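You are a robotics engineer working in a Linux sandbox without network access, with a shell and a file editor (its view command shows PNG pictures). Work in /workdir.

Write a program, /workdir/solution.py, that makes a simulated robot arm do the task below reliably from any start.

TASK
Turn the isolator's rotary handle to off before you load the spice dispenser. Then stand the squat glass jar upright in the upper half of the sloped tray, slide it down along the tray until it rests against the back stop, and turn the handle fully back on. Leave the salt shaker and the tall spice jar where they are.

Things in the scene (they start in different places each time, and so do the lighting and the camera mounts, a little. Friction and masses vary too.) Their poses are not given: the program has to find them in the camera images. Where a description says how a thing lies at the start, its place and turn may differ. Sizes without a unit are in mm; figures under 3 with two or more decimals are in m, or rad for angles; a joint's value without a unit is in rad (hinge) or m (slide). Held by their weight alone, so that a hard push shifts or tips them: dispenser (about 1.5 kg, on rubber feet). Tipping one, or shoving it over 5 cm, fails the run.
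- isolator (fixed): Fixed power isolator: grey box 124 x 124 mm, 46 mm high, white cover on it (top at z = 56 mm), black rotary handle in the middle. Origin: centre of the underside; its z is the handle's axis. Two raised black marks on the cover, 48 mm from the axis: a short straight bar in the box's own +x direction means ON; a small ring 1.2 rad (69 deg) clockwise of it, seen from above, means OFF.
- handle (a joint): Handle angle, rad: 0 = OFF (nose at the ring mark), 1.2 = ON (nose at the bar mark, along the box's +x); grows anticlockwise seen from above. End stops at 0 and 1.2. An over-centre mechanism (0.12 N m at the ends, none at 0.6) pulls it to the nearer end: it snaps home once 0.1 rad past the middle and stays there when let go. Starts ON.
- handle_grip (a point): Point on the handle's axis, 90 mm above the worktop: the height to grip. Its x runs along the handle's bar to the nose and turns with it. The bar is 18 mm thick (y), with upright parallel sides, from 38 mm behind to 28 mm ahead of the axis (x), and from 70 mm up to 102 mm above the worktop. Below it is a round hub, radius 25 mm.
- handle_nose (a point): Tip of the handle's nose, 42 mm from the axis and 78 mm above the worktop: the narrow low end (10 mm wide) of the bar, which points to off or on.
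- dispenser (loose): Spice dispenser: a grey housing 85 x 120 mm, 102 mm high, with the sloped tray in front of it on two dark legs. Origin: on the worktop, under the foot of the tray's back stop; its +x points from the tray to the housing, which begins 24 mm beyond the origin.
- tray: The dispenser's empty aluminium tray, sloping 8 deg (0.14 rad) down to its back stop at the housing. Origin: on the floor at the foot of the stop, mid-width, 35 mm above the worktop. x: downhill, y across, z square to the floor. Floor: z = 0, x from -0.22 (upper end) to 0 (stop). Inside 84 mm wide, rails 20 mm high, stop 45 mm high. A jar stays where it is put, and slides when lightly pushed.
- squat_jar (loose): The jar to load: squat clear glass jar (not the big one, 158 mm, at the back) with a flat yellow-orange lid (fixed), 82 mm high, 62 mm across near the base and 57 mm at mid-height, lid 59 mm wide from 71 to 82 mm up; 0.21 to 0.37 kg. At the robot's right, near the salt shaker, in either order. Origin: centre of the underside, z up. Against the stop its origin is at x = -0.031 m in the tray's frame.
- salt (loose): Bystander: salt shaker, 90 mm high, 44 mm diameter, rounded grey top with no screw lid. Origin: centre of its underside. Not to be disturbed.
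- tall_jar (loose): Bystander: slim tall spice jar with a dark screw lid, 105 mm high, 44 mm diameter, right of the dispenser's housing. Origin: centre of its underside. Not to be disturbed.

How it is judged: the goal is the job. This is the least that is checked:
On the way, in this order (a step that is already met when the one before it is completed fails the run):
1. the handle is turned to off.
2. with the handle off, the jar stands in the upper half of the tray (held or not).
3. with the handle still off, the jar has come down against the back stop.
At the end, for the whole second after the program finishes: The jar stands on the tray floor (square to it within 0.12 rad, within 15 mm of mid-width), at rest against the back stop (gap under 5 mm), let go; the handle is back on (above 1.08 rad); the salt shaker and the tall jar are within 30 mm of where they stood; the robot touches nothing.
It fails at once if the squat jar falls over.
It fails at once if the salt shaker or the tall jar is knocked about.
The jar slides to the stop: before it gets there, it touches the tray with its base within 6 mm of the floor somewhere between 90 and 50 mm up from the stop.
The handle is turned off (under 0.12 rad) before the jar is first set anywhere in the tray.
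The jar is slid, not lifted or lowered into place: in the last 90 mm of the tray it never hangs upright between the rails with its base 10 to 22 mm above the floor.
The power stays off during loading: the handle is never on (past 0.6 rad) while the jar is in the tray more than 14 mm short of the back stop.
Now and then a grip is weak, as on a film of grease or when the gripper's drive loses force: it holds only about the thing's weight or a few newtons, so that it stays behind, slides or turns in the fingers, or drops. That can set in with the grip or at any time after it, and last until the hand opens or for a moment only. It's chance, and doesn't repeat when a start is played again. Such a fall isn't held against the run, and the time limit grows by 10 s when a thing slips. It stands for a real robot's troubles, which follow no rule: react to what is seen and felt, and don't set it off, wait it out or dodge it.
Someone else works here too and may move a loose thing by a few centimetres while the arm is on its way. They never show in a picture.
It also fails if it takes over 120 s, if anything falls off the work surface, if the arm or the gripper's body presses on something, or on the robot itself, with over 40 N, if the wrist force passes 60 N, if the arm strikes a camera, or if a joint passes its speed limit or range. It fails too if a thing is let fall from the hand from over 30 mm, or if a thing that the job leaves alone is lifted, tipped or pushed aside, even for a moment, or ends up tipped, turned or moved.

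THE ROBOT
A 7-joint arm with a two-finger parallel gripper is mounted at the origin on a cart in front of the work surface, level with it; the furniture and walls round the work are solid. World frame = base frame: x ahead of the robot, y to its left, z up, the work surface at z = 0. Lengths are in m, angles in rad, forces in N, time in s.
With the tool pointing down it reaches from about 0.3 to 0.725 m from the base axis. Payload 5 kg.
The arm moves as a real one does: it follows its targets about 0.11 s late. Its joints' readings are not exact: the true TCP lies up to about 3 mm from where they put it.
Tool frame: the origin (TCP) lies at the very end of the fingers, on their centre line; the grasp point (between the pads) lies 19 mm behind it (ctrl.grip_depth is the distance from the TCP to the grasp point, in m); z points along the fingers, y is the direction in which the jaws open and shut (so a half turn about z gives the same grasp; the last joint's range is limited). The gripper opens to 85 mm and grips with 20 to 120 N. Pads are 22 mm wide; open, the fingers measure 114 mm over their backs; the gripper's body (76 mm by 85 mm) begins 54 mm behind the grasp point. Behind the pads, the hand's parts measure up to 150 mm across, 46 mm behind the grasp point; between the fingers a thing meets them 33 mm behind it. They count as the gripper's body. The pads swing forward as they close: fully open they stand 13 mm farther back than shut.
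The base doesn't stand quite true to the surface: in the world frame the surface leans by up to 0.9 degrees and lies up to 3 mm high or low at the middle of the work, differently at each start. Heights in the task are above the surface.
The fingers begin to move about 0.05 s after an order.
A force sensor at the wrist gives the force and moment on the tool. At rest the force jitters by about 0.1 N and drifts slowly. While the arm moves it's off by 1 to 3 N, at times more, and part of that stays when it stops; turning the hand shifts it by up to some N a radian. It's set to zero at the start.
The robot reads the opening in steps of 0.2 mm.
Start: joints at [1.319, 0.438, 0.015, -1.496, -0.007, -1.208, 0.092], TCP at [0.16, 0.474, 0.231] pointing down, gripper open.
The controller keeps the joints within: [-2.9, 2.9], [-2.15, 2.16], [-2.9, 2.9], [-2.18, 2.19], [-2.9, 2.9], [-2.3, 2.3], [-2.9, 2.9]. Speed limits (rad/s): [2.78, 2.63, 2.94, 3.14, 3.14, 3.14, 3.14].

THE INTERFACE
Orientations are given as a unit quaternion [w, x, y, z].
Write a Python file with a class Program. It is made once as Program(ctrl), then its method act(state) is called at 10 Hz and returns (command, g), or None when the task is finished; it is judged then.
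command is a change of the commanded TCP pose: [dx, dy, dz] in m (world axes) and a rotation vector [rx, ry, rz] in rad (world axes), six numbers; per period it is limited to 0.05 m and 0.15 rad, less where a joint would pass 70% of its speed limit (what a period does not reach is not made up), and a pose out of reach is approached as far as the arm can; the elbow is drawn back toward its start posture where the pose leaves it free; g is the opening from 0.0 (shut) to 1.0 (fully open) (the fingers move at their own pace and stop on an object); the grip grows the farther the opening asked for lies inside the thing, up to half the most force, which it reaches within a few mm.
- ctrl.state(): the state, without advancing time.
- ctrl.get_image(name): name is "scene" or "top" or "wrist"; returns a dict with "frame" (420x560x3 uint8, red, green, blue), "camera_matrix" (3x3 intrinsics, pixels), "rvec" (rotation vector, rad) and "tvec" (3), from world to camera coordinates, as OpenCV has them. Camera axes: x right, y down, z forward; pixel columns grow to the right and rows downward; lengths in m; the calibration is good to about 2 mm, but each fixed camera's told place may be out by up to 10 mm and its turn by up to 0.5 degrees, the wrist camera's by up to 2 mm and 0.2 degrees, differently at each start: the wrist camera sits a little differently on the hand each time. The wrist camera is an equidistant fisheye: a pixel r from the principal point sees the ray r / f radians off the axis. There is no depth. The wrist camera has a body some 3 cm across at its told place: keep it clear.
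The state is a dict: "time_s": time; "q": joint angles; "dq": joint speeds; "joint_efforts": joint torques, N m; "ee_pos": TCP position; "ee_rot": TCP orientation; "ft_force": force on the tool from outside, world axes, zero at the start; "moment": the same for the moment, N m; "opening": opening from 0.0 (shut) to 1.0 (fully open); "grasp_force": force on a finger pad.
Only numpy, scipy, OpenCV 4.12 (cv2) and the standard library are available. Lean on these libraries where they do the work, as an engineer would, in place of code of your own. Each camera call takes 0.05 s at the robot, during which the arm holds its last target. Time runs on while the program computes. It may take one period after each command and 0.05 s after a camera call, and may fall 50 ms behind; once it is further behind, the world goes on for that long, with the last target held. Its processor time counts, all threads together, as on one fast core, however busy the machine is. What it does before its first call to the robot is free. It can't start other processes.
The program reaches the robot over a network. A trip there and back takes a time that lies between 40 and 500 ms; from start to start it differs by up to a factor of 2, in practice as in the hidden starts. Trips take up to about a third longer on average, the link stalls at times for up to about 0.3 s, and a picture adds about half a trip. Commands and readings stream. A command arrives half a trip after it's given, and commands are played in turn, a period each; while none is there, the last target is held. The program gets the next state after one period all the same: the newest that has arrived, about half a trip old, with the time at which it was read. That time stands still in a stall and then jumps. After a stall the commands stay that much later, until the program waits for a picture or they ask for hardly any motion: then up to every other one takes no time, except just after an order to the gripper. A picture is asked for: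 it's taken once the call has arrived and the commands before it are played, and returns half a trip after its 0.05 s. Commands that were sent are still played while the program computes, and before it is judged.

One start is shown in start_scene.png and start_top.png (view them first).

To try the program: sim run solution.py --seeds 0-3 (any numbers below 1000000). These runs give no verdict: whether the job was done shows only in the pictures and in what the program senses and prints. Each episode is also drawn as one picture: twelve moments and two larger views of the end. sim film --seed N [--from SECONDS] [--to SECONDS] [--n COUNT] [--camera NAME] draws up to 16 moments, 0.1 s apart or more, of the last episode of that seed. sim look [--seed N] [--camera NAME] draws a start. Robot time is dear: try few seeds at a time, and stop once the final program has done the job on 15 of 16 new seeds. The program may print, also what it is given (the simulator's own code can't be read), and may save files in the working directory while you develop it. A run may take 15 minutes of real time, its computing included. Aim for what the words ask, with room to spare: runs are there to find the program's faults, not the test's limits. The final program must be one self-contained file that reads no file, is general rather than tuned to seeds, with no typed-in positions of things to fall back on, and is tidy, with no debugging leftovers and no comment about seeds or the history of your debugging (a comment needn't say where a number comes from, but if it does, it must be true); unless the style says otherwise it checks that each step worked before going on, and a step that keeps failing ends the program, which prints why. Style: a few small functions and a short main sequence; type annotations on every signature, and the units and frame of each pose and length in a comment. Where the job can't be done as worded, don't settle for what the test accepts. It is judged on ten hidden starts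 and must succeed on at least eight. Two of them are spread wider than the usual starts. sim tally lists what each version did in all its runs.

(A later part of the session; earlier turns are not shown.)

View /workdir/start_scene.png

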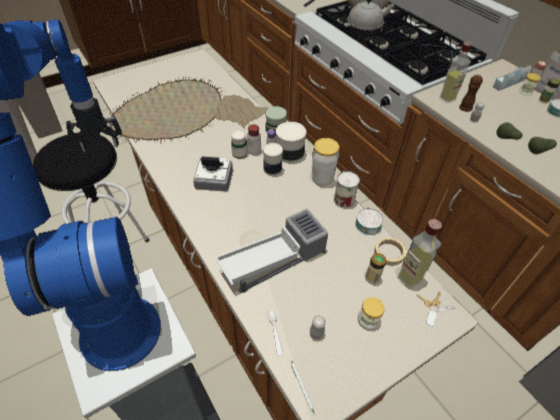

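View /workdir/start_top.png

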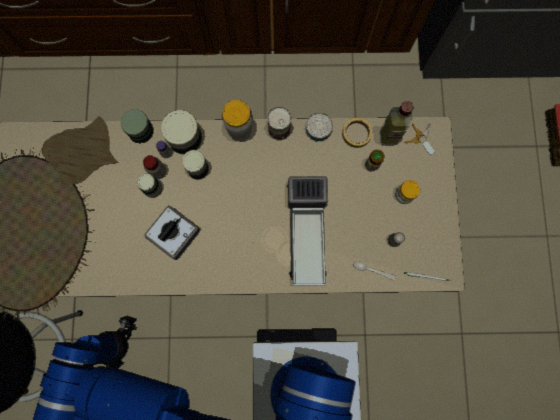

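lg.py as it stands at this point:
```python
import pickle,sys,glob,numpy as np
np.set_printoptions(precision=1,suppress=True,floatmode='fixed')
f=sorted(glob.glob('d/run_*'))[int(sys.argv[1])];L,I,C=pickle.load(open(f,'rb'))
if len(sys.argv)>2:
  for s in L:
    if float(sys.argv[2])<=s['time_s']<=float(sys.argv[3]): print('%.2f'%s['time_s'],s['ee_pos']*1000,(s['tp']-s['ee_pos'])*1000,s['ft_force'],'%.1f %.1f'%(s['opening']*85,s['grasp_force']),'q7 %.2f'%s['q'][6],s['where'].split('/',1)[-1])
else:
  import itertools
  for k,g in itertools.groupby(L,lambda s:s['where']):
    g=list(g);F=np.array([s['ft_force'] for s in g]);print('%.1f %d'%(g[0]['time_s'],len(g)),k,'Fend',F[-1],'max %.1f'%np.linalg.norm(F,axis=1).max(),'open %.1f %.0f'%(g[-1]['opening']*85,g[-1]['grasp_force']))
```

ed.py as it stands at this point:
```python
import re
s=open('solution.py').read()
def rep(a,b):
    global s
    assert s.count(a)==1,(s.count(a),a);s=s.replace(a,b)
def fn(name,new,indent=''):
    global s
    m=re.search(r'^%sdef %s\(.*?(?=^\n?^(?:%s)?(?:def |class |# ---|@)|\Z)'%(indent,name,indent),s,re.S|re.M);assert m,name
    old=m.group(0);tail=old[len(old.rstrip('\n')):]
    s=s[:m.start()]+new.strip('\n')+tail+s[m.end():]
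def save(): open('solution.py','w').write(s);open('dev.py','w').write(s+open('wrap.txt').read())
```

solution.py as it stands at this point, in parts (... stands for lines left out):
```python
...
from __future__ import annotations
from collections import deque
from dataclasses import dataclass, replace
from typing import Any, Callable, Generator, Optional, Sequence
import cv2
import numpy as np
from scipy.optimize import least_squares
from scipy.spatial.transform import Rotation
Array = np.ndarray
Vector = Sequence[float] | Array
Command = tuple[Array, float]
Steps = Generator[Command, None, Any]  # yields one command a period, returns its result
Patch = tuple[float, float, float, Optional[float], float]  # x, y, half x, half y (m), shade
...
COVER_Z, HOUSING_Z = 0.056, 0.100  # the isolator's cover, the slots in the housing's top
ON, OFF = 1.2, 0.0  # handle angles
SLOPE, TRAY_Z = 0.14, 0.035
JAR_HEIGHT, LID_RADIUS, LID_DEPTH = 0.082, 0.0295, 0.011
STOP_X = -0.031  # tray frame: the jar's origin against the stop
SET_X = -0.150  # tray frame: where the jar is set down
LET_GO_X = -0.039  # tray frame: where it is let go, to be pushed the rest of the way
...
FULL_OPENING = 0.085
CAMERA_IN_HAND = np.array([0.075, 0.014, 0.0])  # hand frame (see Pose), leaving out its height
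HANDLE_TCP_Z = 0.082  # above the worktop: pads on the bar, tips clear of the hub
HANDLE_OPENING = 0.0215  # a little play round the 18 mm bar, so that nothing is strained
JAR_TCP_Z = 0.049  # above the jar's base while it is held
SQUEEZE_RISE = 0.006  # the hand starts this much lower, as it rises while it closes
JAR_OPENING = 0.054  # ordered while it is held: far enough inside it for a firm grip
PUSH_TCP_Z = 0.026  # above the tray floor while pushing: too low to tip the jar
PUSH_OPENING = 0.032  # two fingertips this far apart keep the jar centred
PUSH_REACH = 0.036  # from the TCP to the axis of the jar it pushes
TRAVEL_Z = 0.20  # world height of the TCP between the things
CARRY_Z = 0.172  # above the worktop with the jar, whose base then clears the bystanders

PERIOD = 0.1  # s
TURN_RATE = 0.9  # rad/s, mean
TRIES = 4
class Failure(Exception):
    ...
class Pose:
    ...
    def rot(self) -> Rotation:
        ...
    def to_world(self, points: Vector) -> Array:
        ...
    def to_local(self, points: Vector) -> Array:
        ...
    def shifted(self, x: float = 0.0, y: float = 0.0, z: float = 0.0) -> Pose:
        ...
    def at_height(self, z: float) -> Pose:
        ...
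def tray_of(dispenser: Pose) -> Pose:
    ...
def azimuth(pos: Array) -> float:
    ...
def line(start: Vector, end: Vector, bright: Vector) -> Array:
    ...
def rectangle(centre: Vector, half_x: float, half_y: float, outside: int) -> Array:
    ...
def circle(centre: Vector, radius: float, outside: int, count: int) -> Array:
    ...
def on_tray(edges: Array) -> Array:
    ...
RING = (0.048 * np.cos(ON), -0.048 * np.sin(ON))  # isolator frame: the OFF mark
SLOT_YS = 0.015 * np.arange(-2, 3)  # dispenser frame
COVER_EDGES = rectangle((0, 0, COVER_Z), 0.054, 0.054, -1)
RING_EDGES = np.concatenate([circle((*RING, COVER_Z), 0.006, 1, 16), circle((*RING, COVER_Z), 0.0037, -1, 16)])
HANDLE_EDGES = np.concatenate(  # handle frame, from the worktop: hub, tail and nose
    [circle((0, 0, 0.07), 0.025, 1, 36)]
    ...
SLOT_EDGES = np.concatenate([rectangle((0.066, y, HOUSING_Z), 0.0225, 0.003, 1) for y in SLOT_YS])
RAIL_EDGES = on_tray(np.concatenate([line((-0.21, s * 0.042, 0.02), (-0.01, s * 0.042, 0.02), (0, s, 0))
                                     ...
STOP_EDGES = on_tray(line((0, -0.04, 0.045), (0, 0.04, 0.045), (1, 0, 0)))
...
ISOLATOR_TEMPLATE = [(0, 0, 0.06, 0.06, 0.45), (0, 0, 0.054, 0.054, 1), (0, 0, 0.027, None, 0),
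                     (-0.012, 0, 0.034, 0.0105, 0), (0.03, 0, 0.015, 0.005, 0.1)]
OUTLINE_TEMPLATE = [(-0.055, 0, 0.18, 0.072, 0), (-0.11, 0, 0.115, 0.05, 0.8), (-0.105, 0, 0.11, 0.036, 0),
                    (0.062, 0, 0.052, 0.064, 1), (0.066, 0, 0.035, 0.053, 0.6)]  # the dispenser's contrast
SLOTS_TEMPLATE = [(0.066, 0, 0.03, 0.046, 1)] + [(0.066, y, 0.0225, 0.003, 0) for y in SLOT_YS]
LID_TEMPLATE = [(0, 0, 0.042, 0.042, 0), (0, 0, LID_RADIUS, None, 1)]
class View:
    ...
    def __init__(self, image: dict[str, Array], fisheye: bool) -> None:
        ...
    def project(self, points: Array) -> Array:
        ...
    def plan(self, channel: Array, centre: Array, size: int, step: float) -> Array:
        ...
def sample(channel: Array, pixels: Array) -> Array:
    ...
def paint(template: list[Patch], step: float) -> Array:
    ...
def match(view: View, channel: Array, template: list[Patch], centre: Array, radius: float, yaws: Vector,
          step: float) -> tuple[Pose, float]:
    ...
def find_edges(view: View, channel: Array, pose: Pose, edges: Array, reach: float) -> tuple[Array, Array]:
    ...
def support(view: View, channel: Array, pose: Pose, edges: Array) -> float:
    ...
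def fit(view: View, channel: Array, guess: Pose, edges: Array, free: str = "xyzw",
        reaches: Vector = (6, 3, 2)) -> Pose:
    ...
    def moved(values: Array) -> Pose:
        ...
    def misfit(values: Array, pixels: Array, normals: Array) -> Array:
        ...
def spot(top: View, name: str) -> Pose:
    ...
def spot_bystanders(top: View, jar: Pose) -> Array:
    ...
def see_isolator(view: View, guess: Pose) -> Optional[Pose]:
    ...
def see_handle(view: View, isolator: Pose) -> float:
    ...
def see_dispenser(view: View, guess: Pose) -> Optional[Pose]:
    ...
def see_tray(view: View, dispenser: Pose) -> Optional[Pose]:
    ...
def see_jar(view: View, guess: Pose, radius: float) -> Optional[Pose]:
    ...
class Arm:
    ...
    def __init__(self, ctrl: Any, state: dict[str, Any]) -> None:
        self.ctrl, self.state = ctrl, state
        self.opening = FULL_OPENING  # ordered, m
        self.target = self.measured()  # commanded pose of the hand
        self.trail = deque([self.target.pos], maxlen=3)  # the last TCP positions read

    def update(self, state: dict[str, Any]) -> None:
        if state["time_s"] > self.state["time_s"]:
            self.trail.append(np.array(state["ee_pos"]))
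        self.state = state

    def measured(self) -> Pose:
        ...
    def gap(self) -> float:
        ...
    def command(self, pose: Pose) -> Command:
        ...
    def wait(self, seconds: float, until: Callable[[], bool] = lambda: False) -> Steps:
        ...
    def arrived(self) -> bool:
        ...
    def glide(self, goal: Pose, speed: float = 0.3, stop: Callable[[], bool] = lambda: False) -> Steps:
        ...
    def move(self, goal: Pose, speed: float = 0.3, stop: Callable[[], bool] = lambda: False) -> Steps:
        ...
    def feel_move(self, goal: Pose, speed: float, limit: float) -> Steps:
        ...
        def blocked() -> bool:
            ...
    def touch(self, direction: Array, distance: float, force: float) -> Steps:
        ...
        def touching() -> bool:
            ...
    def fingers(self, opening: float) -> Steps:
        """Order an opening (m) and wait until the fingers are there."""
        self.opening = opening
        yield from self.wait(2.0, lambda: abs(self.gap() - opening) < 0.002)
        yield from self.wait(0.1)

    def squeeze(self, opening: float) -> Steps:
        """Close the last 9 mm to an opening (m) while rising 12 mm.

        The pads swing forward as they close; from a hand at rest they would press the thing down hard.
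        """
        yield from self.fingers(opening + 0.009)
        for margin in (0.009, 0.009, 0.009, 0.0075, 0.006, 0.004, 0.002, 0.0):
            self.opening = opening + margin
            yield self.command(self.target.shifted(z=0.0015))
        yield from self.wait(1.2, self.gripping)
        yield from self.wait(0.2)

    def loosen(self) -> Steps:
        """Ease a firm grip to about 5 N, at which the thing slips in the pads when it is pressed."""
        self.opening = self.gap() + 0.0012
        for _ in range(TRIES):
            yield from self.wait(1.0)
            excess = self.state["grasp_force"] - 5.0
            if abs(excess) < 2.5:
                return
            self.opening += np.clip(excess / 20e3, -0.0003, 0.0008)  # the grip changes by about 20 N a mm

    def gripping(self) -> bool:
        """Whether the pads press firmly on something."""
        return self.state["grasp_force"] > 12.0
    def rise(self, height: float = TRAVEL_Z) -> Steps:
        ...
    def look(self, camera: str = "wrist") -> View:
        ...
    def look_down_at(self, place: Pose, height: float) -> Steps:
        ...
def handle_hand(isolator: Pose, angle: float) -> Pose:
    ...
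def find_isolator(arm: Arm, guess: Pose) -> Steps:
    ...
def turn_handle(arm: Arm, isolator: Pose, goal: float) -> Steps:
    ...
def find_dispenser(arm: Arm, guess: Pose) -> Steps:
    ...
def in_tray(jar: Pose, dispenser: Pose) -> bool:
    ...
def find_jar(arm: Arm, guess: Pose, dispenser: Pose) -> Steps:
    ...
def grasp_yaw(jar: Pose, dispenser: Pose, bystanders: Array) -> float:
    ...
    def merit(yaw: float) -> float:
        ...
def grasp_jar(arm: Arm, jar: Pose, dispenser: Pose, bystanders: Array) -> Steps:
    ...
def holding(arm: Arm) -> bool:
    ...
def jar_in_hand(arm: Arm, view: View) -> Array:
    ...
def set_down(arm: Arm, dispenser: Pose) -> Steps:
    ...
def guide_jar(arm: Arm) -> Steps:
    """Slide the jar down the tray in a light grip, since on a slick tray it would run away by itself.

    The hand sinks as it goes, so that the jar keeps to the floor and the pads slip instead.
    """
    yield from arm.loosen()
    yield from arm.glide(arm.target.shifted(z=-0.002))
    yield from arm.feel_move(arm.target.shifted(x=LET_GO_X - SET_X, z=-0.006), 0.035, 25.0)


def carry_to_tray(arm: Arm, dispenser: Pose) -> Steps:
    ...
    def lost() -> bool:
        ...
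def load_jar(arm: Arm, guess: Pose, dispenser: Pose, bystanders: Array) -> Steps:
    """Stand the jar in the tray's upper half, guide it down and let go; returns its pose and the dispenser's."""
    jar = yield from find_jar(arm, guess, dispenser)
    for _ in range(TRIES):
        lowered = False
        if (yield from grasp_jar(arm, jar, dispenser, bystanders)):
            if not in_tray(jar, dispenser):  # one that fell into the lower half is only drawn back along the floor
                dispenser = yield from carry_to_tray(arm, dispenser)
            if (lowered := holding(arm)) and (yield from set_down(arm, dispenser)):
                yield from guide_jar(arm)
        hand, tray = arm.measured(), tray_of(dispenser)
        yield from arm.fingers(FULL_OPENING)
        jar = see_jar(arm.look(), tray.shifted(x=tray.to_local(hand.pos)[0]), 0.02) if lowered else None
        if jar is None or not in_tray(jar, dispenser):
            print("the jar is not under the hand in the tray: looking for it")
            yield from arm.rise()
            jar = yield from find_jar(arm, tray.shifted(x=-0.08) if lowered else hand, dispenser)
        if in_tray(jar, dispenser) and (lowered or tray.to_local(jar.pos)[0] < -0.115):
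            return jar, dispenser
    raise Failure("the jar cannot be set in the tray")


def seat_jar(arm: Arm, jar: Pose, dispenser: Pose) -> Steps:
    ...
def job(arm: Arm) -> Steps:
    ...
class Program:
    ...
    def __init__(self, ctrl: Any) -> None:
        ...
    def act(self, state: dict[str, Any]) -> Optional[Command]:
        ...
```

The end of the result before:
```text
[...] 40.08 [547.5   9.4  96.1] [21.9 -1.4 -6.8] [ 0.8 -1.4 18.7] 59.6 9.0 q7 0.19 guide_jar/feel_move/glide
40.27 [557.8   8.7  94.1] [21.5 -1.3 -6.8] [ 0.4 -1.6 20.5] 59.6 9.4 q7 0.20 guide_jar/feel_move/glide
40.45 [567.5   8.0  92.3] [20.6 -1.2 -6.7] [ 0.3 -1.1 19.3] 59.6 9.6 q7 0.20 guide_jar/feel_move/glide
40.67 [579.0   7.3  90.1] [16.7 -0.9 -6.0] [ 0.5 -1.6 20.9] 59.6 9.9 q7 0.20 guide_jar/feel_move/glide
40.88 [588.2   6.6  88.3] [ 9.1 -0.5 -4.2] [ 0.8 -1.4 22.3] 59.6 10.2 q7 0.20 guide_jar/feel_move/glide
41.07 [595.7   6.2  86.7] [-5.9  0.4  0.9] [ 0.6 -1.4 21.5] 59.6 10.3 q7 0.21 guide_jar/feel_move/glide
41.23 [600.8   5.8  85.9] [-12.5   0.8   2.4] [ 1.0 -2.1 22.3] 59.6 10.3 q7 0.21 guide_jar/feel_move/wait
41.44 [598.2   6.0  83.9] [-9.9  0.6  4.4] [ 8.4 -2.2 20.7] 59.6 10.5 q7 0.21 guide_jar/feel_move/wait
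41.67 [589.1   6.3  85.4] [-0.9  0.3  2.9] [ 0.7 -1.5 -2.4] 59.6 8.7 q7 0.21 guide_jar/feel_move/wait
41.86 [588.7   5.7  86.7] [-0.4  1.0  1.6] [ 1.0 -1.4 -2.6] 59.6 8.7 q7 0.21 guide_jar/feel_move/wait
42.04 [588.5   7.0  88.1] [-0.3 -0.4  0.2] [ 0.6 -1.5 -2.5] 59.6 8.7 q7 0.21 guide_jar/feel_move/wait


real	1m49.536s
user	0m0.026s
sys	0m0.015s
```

```bash
cd /workdir; python3 lg.py -2 | awk '$(NF-3)>12'; python3 lg.py -2 7 12 | grep -E "feel|fing"; cat > e5.py <<'E'
from ed import *
fn('loosen','''
    def loosen(self) -> Steps:
        """Ease a firm grip until the thing slips in the pads when pressed, and keep it so until the next order."""
        self.opening = self.gap() + 0.0013
        yield from self.wait(1.0, lambda: self.state["grasp_force"] < 20.0)
        self.light_grip = True
        yield from self.wait(3.0, lambda: self.state["grasp_force"] < 2 * LIGHT_GRIP)
''','    ')
rep("        self.target = self.measured()  # commanded","        self.light_grip = False  # whether the opening is being steered to keep the grip light\n        self.target = self.measured()  # commanded")
rep("""            self.trail.append(np.array(state["ee_pos"]))
""","""            self.trail.append(np.array(state["ee_pos"]))
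            if self.light_grip:  # a small gain, in m per N, since the force is known late
                self.opening += 7e-6 * min(state["grasp_force"] - LIGHT_GRIP, 10.0)
""")
rep("""        self.opening = opening
        yield from self.wait(2.0""","""        self.opening, self.light_grip = opening, False
        yield from self.wait(2.0""")
rep("PUSH_TCP_Z = 0.026","LIGHT_GRIP = 3.5  # N on a pad while the jar is guided along the tray\nPUSH_TCP_Z = 0.026")
rep("0.035, 25.0)","0.035, 30.0)")
rep("tray.to_local(hand.pos)[0]), 0.02)","tray.to_local(hand.pos)[0]), 0.04)")
save()
E
python3 e5.py && time sim run dev.py --seeds 7,9,10,11 | grep -v -E "spot|grasp_yaw|in_hand"; for k in -1 -2 -3 -4; do python3 lg.py $k 0 200| grep -E "guide" | awk 'NR%4==0'; echo; done
```

```text
8.0 14 turn_handle/feel_move/glide Fend [-11.5  -7.5   0.7] max 19.5 open 21.6 6
9.4 6 turn_handle/feel_move/wait Fend [-15.1 -11.4  13.6] max 23.3 open 21.6 8
10.0 2 turn_handle/feel_move/glide Fend [-8.7 -7.6  8.0] max 30.9 open 21.6 5
10.2 10 turn_handle/feel_move/wait Fend [-7.8 -4.1 -7.3] max 17.7 open 21.6 4
36.4 20 load_jar/guide_jar/loosen/wait Fend [-0.2 -1.0 -3.2] max 17.5 open 58.8 3
38.6 31 load_jar/guide_jar/feel_move/glide Fend [-0.2 -1.5 25.9] max 25.9 open 58.8 12
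41.7 10 load_jar/guide_jar/feel_move/wait Fend [-0.1 -1.3 -3.3] max 30.4 open 58.8 11
63.8 14 turn_handle/feel_move/glide Fend [-6.5 -5.2  1.9] max 12.5 open 21.6 3
7.01 [495.1 347.7  91.3] [ 0.2 -0.1 -4.3] [-0.2 -1.0 -0.2] 50.0 0.0 q7 0.62 feel_move/wait
7.11 [495.1 347.7  88.4] [ 0.2 -0.1 -1.3] [-0.1 -0.9 -0.2] 50.0 0.0 q7 0.63 feel_move/wait
7.20 [495.3 347.8  87.6] [-0.1 -0.2 -0.5] [-0.1 -1.0  0.2] 50.0 0.0 q7 0.63 feel_move/wait
7.30 [495.4 347.9  87.2] [-0.1 -0.3 -0.2] [-0.0 -0.9  0.3] 50.0 0.0 q7 0.63 fingers/wait
7.39 [495.3 347.8  86.9] [ 0.0 -0.2  0.2] [-0.1 -0.9  0.0] 50.0 0.0 q7 0.63 fingers/wait
7.50 [495.1 347.7  86.5] [ 0.2 -0.1  0.6] [-0.2 -0.9  0.1] 50.0 0.0 q7 0.63 fingers/wait
7.62 [494.9 347.6  86.1] [ 0.3 -0.0  1.0] [-0.1 -0.8  0.1] 50.0 0.0 q7 0.63 fingers/wait
7.72 [494.9 347.5  85.8] [0.4 0.1 1.3] [ 0.0 -0.9 -0.0] 43.0 0.0 q7 0.63 fingers/wait
7.81 [494.8 347.4  85.5] [0.5 0.2 1.5] [-0.0 -0.9  0.1] 29.4 0.0 q7 0.63 fingers/wait
7.92 [494.9 347.0  85.2] [0.4 0.6 1.8] [-0.5 -2.8  1.6] 21.6 0.9 q7 0.63 fingers/wait
8.01 [494.7 347.0  85.2] [0.5 0.6 1.8] [ 0.2 -2.8 -1.5] 21.6 0.9 q7 0.64 feel_move/glide
8.10 [494.8 347.1  85.8] [0.5 0.5 1.2] [-0.1 -4.5 -3.4] 21.6 1.8 q7 0.64 feel_move/glide
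8.21 [495.0 347.1  86.7] [0.3 0.5 0.3] [-0.8 -6.0 -4.5] 21.6 2.5 q7 0.64 feel_move/glide
8.29 [495.1 347.2  87.1] [ 0.2  0.4 -0.1] [-0.9 -6.8 -5.0] 21.6 2.7 q7 0.64 feel_move/glide
8.42 [495.1 347.2  87.1] [ 0.2  0.4 -0.1] [ 0.4 -6.7 -4.6] 21.6 2.9 q7 0.64 feel_move/glide
8.52 [495.2 347.1  87.2] [ 0.1  0.5 -0.1] [ 4.4 -8.4 -4.7] 21.6 3.9 q7 0.66 feel_move/glide
8.60 [495.3 346.8  87.2] [-0.1  0.7 -0.2] [ 5.2 -6.9 -3.6] 21.6 3.1 q7 0.69 feel_move/glide
8.70 [494.9 346.1  87.9] [ 0.3  1.5 -0.8] [ 4.2 -8.7 -6.9] 21.6 3.8 q7 0.76 feel_move/glide
8.78 [495.6 345.6  89.6] [-0.3  1.9 -2.5] [ -1.8 -11.8 -15.3] 21.6 8.7 q7 0.82 feel_move/glide
8.89 [495.8 345.7  90.0] [-0.5  1.9 -2.9] [ -5.7 -15.2 -10.6] 21.6 8.7 q7 0.93 feel_move/glide
9.01 [495.9 345.7  89.8] [-0.6  1.9 -2.8] [ -9.0 -15.9  -0.6] 21.6 9.3 q7 1.06 feel_move/glide
9.10 [495.8 345.7  89.8] [-0.5  1.9 -2.8] [-10.1 -15.1  -1.0] 21.6 8.1 q7 1.17 feel_move/glide
9.14 [495.7 345.9  89.8] [-0.5  1.7 -2.8] [-10.1 -13.9   1.1] 21.6 7.7 q7 1.22 feel_move/glide
9.28 [495.6 347.3  89.8] [-0.4  0.3 -2.8] [-11.5  -7.5   0.7] 21.6 5.8 q7 1.37 feel_move/glide
9.43 [495.9 347.6  89.8] [-0.6 -0.0 -2.7] [-10.4  -8.1   1.7] 21.6 5.7 q7 1.53 feel_move/wait
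9.52 [496.0 347.6  89.8] [-0.8 -0.0 -2.7] [-10.2  -7.5   1.5] 21.6 5.5 q7 1.60 feel_move/wait
9.61 [496.1 347.6  89.8] [-0.8  0.0 -2.7] [-10.5  -6.6   2.0] 21.6 5.4 q7 1.66 feel_move/wait
9.70 [496.1 347.6  89.7] [-0.8  0.0 -2.7] [-11.0  -6.6   1.9] 21.6 5.6 q7 1.71 feel_move/wait
9.79 [496.2 347.5  89.8] [-0.9  0.1 -2.7] [-6.7 -8.9  1.1] 21.6 4.2 q7 1.73 feel_move/wait
9.92 [496.4 347.5  89.7] [-1.2  0.1 -2.7] [-15.1 -11.4  13.6] 21.6 8.5 q7 1.74 feel_move/wait
10.00 [496.4 347.8  89.1] [-0.6 -0.1 -1.1] [-18.2 -15.8  19.3] 21.6 11.0 q7 1.74 feel_move/glide
10.10 [495.9 348.0  87.8] [ 0.5 -0.2  1.4] [-8.7 -7.6  8.0] 21.6 4.8 q7 1.75 feel_move/glide
10.21 [495.6 348.2  87.3] [ 0.8 -0.4  1.9] [-2.9 -4.6  1.4] 21.6 1.5 q7 1.75 feel_move/wait
10.30 [495.4 348.2  87.4] [ 1.0 -0.5  1.8] [-1.3 -1.6 -0.2] 21.4 0.2 q7 1.75 feel_move/wait
10.38 [495.3 348.3  87.6] [ 1.1 -0.6  1.5] [-1.3 -1.4 -0.1] 21.4 0.0 q7 1.76 feel_move/wait
10.46 [495.5 348.4  88.0] [ 0.9 -0.7  1.2] [-5.5 -3.9 -4.4] 21.6 2.6 q7 1.76 feel_move/wait
10.61 [495.8 348.6  88.1] [ 0.6 -0.8  1.0] [-13.9  -8.7  -6.8] 21.6 7.4 q7 1.77 feel_move/wait
10.68 [495.8 348.6  88.1] [ 0.6 -0.8  1.1] [-13.3  -7.9  -6.9] 21.6 6.9 q7 1.77 feel_move/wait
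10.79 [495.7 348.5  88.1] [ 0.7 -0.7  1.0] [ -9.9  -6.3 -10.3] 21.6 5.0 q7 1.77 feel_move/wait
10.91 [495.7 348.5  88.3] [ 0.7 -0.7  0.9] [-9.3 -5.5 -9.1] 21.6 4.5 q7 1.78 feel_move/wait
11.00 [495.7 348.4  88.4] [ 0.7 -0.7  0.7] [-8.4 -4.7 -8.2] 21.6 4.1 q7 1.78 feel_move/wait
11.12 [495.6 348.4  88.6] [ 0.8 -0.6  0.5] [-7.8 -4.1 -7.3] 21.6 3.7 q7 1.79 feel_move/wait
11.21 [495.6 348.4  88.8] [ 0.8 -0.6  0.4] [-7.2 -3.7 -6.5] 21.6 3.3 q7 1.79 fingers/wait
11.30 [495.6 348.3  88.9] [ 0.8 -0.6  0.3] [-6.7 -3.4 -5.9] 21.6 3.0 q7 1.79 fingers/wait
11.37 [495.6 348.3  89.0] [ 0.8 -0.5  0.2] [-6.3 -3.1 -5.4] 21.6 2.7 q7 1.79 fingers/wait
11.37 [495.6 348.3  89.0] [ 0.8 -0.5  0.2] [-6.3 -3.1 -5.4] 21.6 2.7 q7 1.79 fingers/wait
11.37 [495.6 348.3  89.0] [ 0.8 -0.5  0.2] [-6.3 -3.1 -5.4] 21.6 2.7 q7 1.79 fingers/wait
11.71 [497.1 348.5  90.2] [-0.7 -0.8 -1.0] [-1.1 -1.2  0.1] 42.2 0.0 q7 1.80 fingers/wait
11.82 [497.0 348.4  90.2] [-0.6 -0.6 -1.0] [-1.1 -1.4 -0.1] 50.0 0.0 q7 1.80 fingers/wait
seed 7: ran (64.09 s, 0.64 s of it while the program computed)
  peaks (forces smoothed over 0.04 s; joint_speed as a share of its limit): {'wrist_N': 28.46, 'joint_speed': 0.44}
  printed:
      3.7 see_isolator #1 (array([0.4953, 0.3476, 0.0051]), 0.082) cpu 0.21
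    /workdir/d/run_1799221263.420.pkl
    handle seen at -0.01 rad
      18.1 see_dispenser #3 (array([ 0.5437, -0.035 ,  0.0033]), -0.144) cpu 0.08
      20.4 see_jar #4 (array([ 0.4426, -0.2115, -0.0038]), -0.144) cpu 0.05
      20.4 see_jar #4 (array([ 0.4535, -0.2131, -0.006 ]), 0.0) cpu 0.04
      22.9 see_jar #5 (array([ 0.452 , -0.2137, -0.0048]), -0.139) cpu 0.04
      29.9 see_jar #6 (array([ 0.4143, -0.0291,  0.1311]), -0.144) cpu 0.04
      29.9 see_tray #6 (array([ 0.5432, -0.0343,  0.0033]), -0.14) cpu 0.03
      31.6 see_jar #7 (array([ 0.4009, -0.0134,  0.086 ]), -0.14) cpu 0.04
      42.0 see_jar #8 (array([ 0.5126, -0.0303,  0.0396]), -0.14) cpu 0.04
      51.4 see_dispenser #9 (array([ 0.5437, -0.0351,  0.0031]), -0.142) cpu 0.05
      51.4 see_jar #9 (array([ 0.5126, -0.0285,  0.0345]), -0.142) cpu 0.03
    jar seen -0.1 mm from the stop
    handle seen at 1.19 rad
    done
seed 9: ran (64.91 s, 1.02 s of it while the program computed)
  peaks (forces smoothed over 0.04 s; joint_speed as a share of its limit): {'wrist_N': 14.39, 'joint_speed': 0.47}; upsets: ['squat_jar was moved 22 mm at 20.6 s']
  printed:
      3.8 see_isolator #1 (array([ 0.5345,  0.381 , -0.0041]), -0.514) cpu 0.21
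    /workdir/d/run_1799221268.808.pkl
    handle seen at 0.01 rad
      16.8 see_dispenser #3 (array([0.6603, 0.104 , 0.0013]), -0.084) cpu 0.08
      19.6 see_jar #4 (array([ 0.5906, -0.333 ,  0.0013]), -0.084) cpu 0.05
      19.6 see_jar #4 (array([ 0.6015, -0.3339, -0.0009]), 0.0) cpu 0.03
      22.1 see_jar #5 (array([ 0.5821, -0.3443,  0.0017]), -0.107) cpu 0.04
    the jar has moved
      24.1 see_jar #6 (array([ 0.5823, -0.3443,  0.0017]), -0.034) cpu 0.04
      32.0 see_jar #7 (array([0.5324, 0.101 , 0.1293]), -0.084) cpu 0.04
      32.0 see_tray #7 (array([0.6595, 0.1037, 0.0013]), -0.088) cpu 0.01
      33.5 see_jar #8 (array([0.5146, 0.116 , 0.0832]), -0.088) cpu 0.03
      43.1 see_jar #9 (array([0.6226, 0.1085, 0.0391]), -0.088) cpu 0.03
      52.2 see_dispenser #10 (array([0.66  , 0.104 , 0.0017]), -0.084) cpu 0.05
      52.2 see_jar #10 (array([0.6287, 0.107 , 0.0345]), -0.084) cpu 0.03
    jar seen -0.1 mm from the stop
    handle seen at 1.21 rad
    done
seed 10: ran (64.54 s, 0.94 s of it while the program computed)
  peaks (forces smoothed over 0.04 s; joint_speed as a share of its limit): {'wrist_N': 16.97, 'joint_speed': 0.41}
  printed:
      3.6 see_isolator #1 (array([0.4221, 0.1962, 0.0018]), 0.028) cpu 0.20
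    /workdir/d/run_1799221266.502.pkl
    handle seen at -0.06 rad
      16.5 see_dispenser #3 (array([0.6505, 0.0068, 0.002 ]), -0.178) cpu 0.07
      19.4 see_jar #4 (array([ 0.4799, -0.3537, -0.0015]), -0.178) cpu 0.05
      19.4 see_jar #4 (array([ 0.4908, -0.3557, -0.0037]), 0.0) cpu 0.03
      21.9 see_jar #5 (array([ 0.4887, -0.3562, -0.0025]), -0.227) cpu 0.04
      29.7 see_jar #6 (array([0.523 , 0.018 , 0.1314]), -0.178) cpu 0.07
      29.7 see_tray #6 (array([0.6499, 0.0069, 0.002 ]), -0.178) cpu 0.02
      31.4 see_jar #7 (array([0.5066, 0.0327, 0.0841]), -0.178) cpu 0.06
      42.9 see_jar #8 (array([0.6113, 0.0152, 0.0388]), -0.178) cpu 0.04
      52.8 see_dispenser #9 (array([0.6504, 0.0068, 0.0019]), -0.178) cpu 0.06
      52.8 see_jar #9 (array([0.6201, 0.0147, 0.0339]), -0.178) cpu 0.03
    jar seen -0.5 mm from the stop
    handle seen at 1.19 rad
    done
seed 11: ran (69.54 s, 0.92 s of it while the program computed)
  peaks (forces smoothed over 0.04 s; joint_speed as a share of its limit): {'wrist_N': 20.69, 'joint_speed': 0.48}
  printed:
      3.6 see_isolator #1 (array([ 0.4727,  0.3978, -0.0058]), -0.622) cpu 0.21
    /workdir/d/run_1799221268.146.pkl
    handle seen at -0.01 rad
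      17.5 see_dispenser #3 (array([ 0.5632, -0.038 , -0.0007]), -0.239) cpu 0.09
      20.4 see_jar #4 (array([ 0.5513, -0.3661, -0.002 ]), -0.239) cpu 0.05
      20.4 see_jar #4 (array([ 0.562 , -0.3687, -0.004 ]), 0.0) cpu 0.04
      23.2 see_jar #5 (array([ 0.5626, -0.3678, -0.0012]), -1.081) cpu 0.04
      31.7 see_jar #6 (array([ 0.4347, -0.0203,  0.1228]), -0.239) cpu 0.05
      31.7 see_tray #6 (array([ 0.5625, -0.038 , -0.0007]), -0.238) cpu 0.02
      33.6 see_jar #7 (array([ 0.4218, -0.0044,  0.0832]), -0.238) cpu 0.04
      44.5 see_jar #8 (array([ 0.5229, -0.0277,  0.0383]), -0.238) cpu 0.04
      55.8 see_dispenser #9 (array([ 0.563 , -0.0381, -0.0009]), -0.238) cpu 0.05
      55.8 see_jar #9 (array([ 0.5318, -0.0303,  0.0343]), -0.238) cpu 0.03
    jar seen 0.8 mm from the stop
    handle seen at 1.18 rad
    done
seed 7 drawn, picture: /workdir/pics/film_19_7.png
seed 9 drawn, picture: /workdir/pics/film_19_9.png
seed 10 drawn, picture: /workdir/pics/film_19_10.png
seed 11 drawn, picture: /workdir/pics/film_19_11.png
4 run
38.23 [515.8 116.6 101.0] [-0.4 -0.2  0.3] [-1.2 -0.9 -2.7] 58.6 8.2 q7 0.39 guide_jar/loosen/wait
38.61 [515.7 116.9 101.0] [ 0.5 -0.6 -1.9] [-1.0 -0.9 -2.5] 58.8 5.9 q7 0.39 guide_jar/feel_move/glide
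39.02 [515.3 116.8  99.8] [ 9.0 -1.2 -2.3] [ 1.7 -0.7  8.8] 58.8 4.4 q7 0.39 guide_jar/feel_move/glide
39.43 [522.1 118.4  97.0] [17.2 -4.1 -2.5] [-1.6 -0.3 10.1] 58.8 5.0 q7 0.39 guide_jar/feel_move/glide
39.82 [536.0 114.7  94.4] [22.8 -2.1 -3.7] [-1.9 -0.9  6.4] 58.8 3.4 q7 0.39 guide_jar/feel_move/glide
40.21 [554.6 113.3  90.8] [25.5 -2.6 -4.3] [-1.6 -0.6  6.7] 58.8 3.3 q7 0.39 guide_jar/feel_move/glide
40.62 [576.2 111.7  86.4] [23.4 -2.7 -3.7] [-1.2 -0.9  5.7] 58.8 3.0 q7 0.39 guide_jar/feel_move/glide
40.99 [594.9 110.3  82.5] [19.7 -2.6 -2.8] [-1.4 -0.7  5.7] 58.8 2.7 q7 0.39 guide_jar/feel_move/glide
41.42 [611.9 109.1  79.0] [10.9 -2.1 -0.9] [-1.0 -0.4  5.0] 58.8 2.5 q7 0.39 guide_jar/feel_move/glide
41.83 [620.6 108.5  77.1] [ 3.1 -1.7  0.8] [-0.9 -0.7  5.4] 58.8 2.7 q7 0.39 guide_jar/feel_move/wait
42.23 [621.9 108.2  77.0] [ 1.8 -1.3  0.9] [-1.3 -1.0 -2.5] 58.8 2.7 q7 0.39 guide_jar/feel_move/wait

38.80 [424.5  -4.6 101.9] [-0.9 -0.1  0.3] [-0.5  1.3 17.2] 57.4 66.1 q7 0.26 guide_jar/loosen/wait
39.23 [425.2  -4.2 102.0] [-1.5 -0.5  0.2] [-0.5  0.5 -2.7] 58.8 9.8 q7 0.26 guide_jar/loosen/wait
39.64 [423.9  -4.5 102.3] [-0.3 -0.2 -0.1] [-0.8  0.5 -2.6] 58.8 9.4 q7 0.26 guide_jar/loosen/wait
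40.04 [424.0  -4.8 102.8] [-0.5  0.1 -1.6] [-0.6  0.6 -2.6] 59.0 6.3 q7 0.26 guide_jar/glide
40.43 [423.9  -4.2 102.8] [ 1.8 -1.0 -3.0] [-0.4  0.6 -2.8] 59.0 4.9 q7 0.26 guide_jar/feel_move/glide
40.80 [423.0  -4.7 101.6] [12.4 -2.9 -3.9] [0.9 1.1 3.7] 59.0 5.2 q7 0.26 guide_jar/feel_move/glide
41.23 [431.2  -4.4  99.9] [20.2 -7.0 -5.3] [-1.1  0.4 15.2] 59.2 7.0 q7 0.26 guide_jar/feel_move/glide
41.63 [445.1  -9.9  97.4] [26.1 -6.3 -6.9] [-0.9  0.2 15.6] 59.2 7.7 q7 0.26 guide_jar/feel_move/glide
42.02 [463.1 -14.0  93.9] [28.7 -7.2 -7.5] [-1.2  1.0 16.1] 59.4 8.4 q7 0.25 guide_jar/feel_move/glide
42.42 [484.2 -19.0  89.6] [25.9 -6.6 -6.9] [-0.5  1.0 15.1] 59.4 8.1 q7 0.25 guide_jar/feel_move/glide
42.81 [502.9 -23.5  85.8] [20.3 -5.3 -5.7] [-0.9  0.8 13.6] 59.6 7.1 q7 0.25 guide_jar/feel_move/glide
43.24 [519.5 -27.5  82.2] [ 9.6 -2.8 -3.3] [-0.8  0.6 12.1] 59.8 5.7 q7 0.26 guide_jar/feel_move/glide
43.62 [527.9 -29.4  80.2] [ 1.5 -0.9 -1.4] [-1.0  0.4  9.9] 59.8 4.7 q7 0.26 guide_jar/feel_move/wait

36.08 [507.7  30.2 100.2] [-0.3 -0.2  0.2] [ 0.8  0.5 11.5] 58.0 67.7 q7 0.32 guide_jar/loosen/wait
36.48 [507.6  30.4 100.1] [-0.2 -0.4  0.3] [ 0.6  0.5 -2.3] 59.4 21.5 q7 0.32 guide_jar/loosen/wait
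36.88 [507.5  30.5 100.1] [-0.1 -0.4  0.2] [ 0.5  0.5 -2.3] 59.4 21.5 q7 0.32 guide_jar/loosen/wait
37.30 [506.7  30.0 100.3] [0.7 0.0 0.1] [ 0.6  0.1 -2.3] 59.4 20.2 q7 0.32 guide_jar/loosen/wait
37.64 [507.7  30.5 100.7] [-0.3 -0.4 -0.4] [ 0.5  0.5 -2.5] 59.6 15.4 q7 0.32 guide_jar/loosen/wait
38.09 [507.1  30.4 100.8] [ 0.3 -0.4 -0.4] [ 0.5  0.5 -2.5] 60.0 11.0 q7 0.31 guide_jar/loosen/wait
38.46 [507.1  30.4 100.8] [ 0.3 -0.4 -0.4] [ 0.4  0.5 -2.6] 60.2 7.6 q7 0.31 guide_jar/loosen/wait
38.90 [507.8  30.4 101.1] [ 0.4 -0.5 -2.9] [ 0.7  0.8 -2.5] 60.4 5.8 q7 0.31 guide_jar/feel_move/glide
39.30 [508.4  30.2 100.6] [ 7.8 -1.7 -4.0] [ 0.5  0.5 -2.7] 60.4 4.8 q7 0.31 guide_jar/feel_move/glide
39.70 [516.3  30.8  97.6] [14.7 -5.0 -4.0] [-0.1  0.3  8.5] 60.4 5.1 q7 0.31 guide_jar/feel_move/glide
40.09 [530.2  27.3  95.2] [20.2 -5.0 -5.4] [-0.1  0.1 11.1] 60.6 4.7 q7 0.31 guide_jar/feel_move/glide
40.49 [549.0  23.9  91.4] [22.3 -5.4 -5.8] [ 0.2  0.5 10.3] 60.6 4.4 q7 0.31 guide_jar/feel_move/glide
40.91 [570.7  20.1  86.9] [19.9 -5.1 -5.2] [0.3 0.2 9.2] 60.6 4.1 q7 0.31 guide_jar/feel_move/glide
41.27 [588.5  17.1  83.3] [17.0 -4.7 -4.5] [ 0.3 -0.0  8.6] 60.6 3.7 q7 0.32 guide_jar/feel_move/glide
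41.67 [604.7  14.3  79.9] [ 8.8 -3.4 -2.7] [0.2 0.0 7.5] 60.6 3.4 q7 0.32 guide_jar/feel_move/glide
42.08 [614.1  12.8  77.8] [ 0.4 -2.0 -0.8] [0.3 0.7 7.7] 60.6 3.3 q7 0.32 guide_jar/feel_move/wait

36.58 [400.0 -16.1 101.9] [-0.2 -0.1  0.3] [ 1.0  0.7 16.2] 57.6 66.7 q7 0.14 guide_jar/loosen/wait
36.91 [399.8 -16.0 101.8] [-0.0 -0.3  0.3] [-0.2 -1.1 -3.2] 59.0 12.7 q7 0.14 guide_jar/loosen/wait
37.36 [399.7 -15.8 101.8] [ 0.1 -0.5  0.3] [-0.1 -1.3 -3.1] 59.2 9.2 q7 0.14 guide_jar/loosen/wait
37.77 [399.1 -15.9 102.2] [ 0.4 -0.3 -2.0] [ 0.1 -1.0 -3.1] 59.4 5.8 q7 0.14 guide_jar/glide
38.17 [399.8 -15.9 102.5] [ 3.8 -0.9 -3.1] [-0.1 -1.2 -3.2] 59.4 4.5 q7 0.14 guide_jar/feel_move/glide
38.58 [400.5 -16.0 100.8] [14.8 -2.5 -3.7] [ 0.1 -1.6 10.1] 59.4 5.8 q7 0.14 guide_jar/feel_move/glide
38.96 [413.1 -17.0  98.9] [19.8 -3.9 -5.4] [-0.4 -0.8  8.7] 59.4 5.0 q7 0.14 guide_jar/feel_move/glide
39.37 [429.1 -19.8  95.7] [24.4 -4.1 -6.3] [-0.6 -1.0  7.9] 59.6 4.3 q7 0.14 guide_jar/feel_move/glide
39.74 [447.9 -22.5  92.0] [26.3 -4.3 -6.6] [-0.5 -1.4  7.3] 59.6 3.8 q7 0.14 guide_jar/feel_move/glide
40.17 [470.5 -25.6  87.4] [21.1 -3.6 -5.5] [-0.4 -0.8  6.0] 59.6 3.4 q7 0.15 guide_jar/feel_move/glide
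40.55 [488.0 -28.1  83.9] [15.4 -2.8 -4.4] [ 0.0 -1.3  6.2] 59.6 3.6 q7 0.15 guide_jar/feel_move/glide
40.98 [502.3 -30.0  81.0] [ 5.2 -1.4 -2.3] [-0.1 -1.3  7.2] 59.6 4.2 q7 0.16 guide_jar/feel_move/glide


real	2m8.221s
user	0m0.030s
sys	0m0.013s
```

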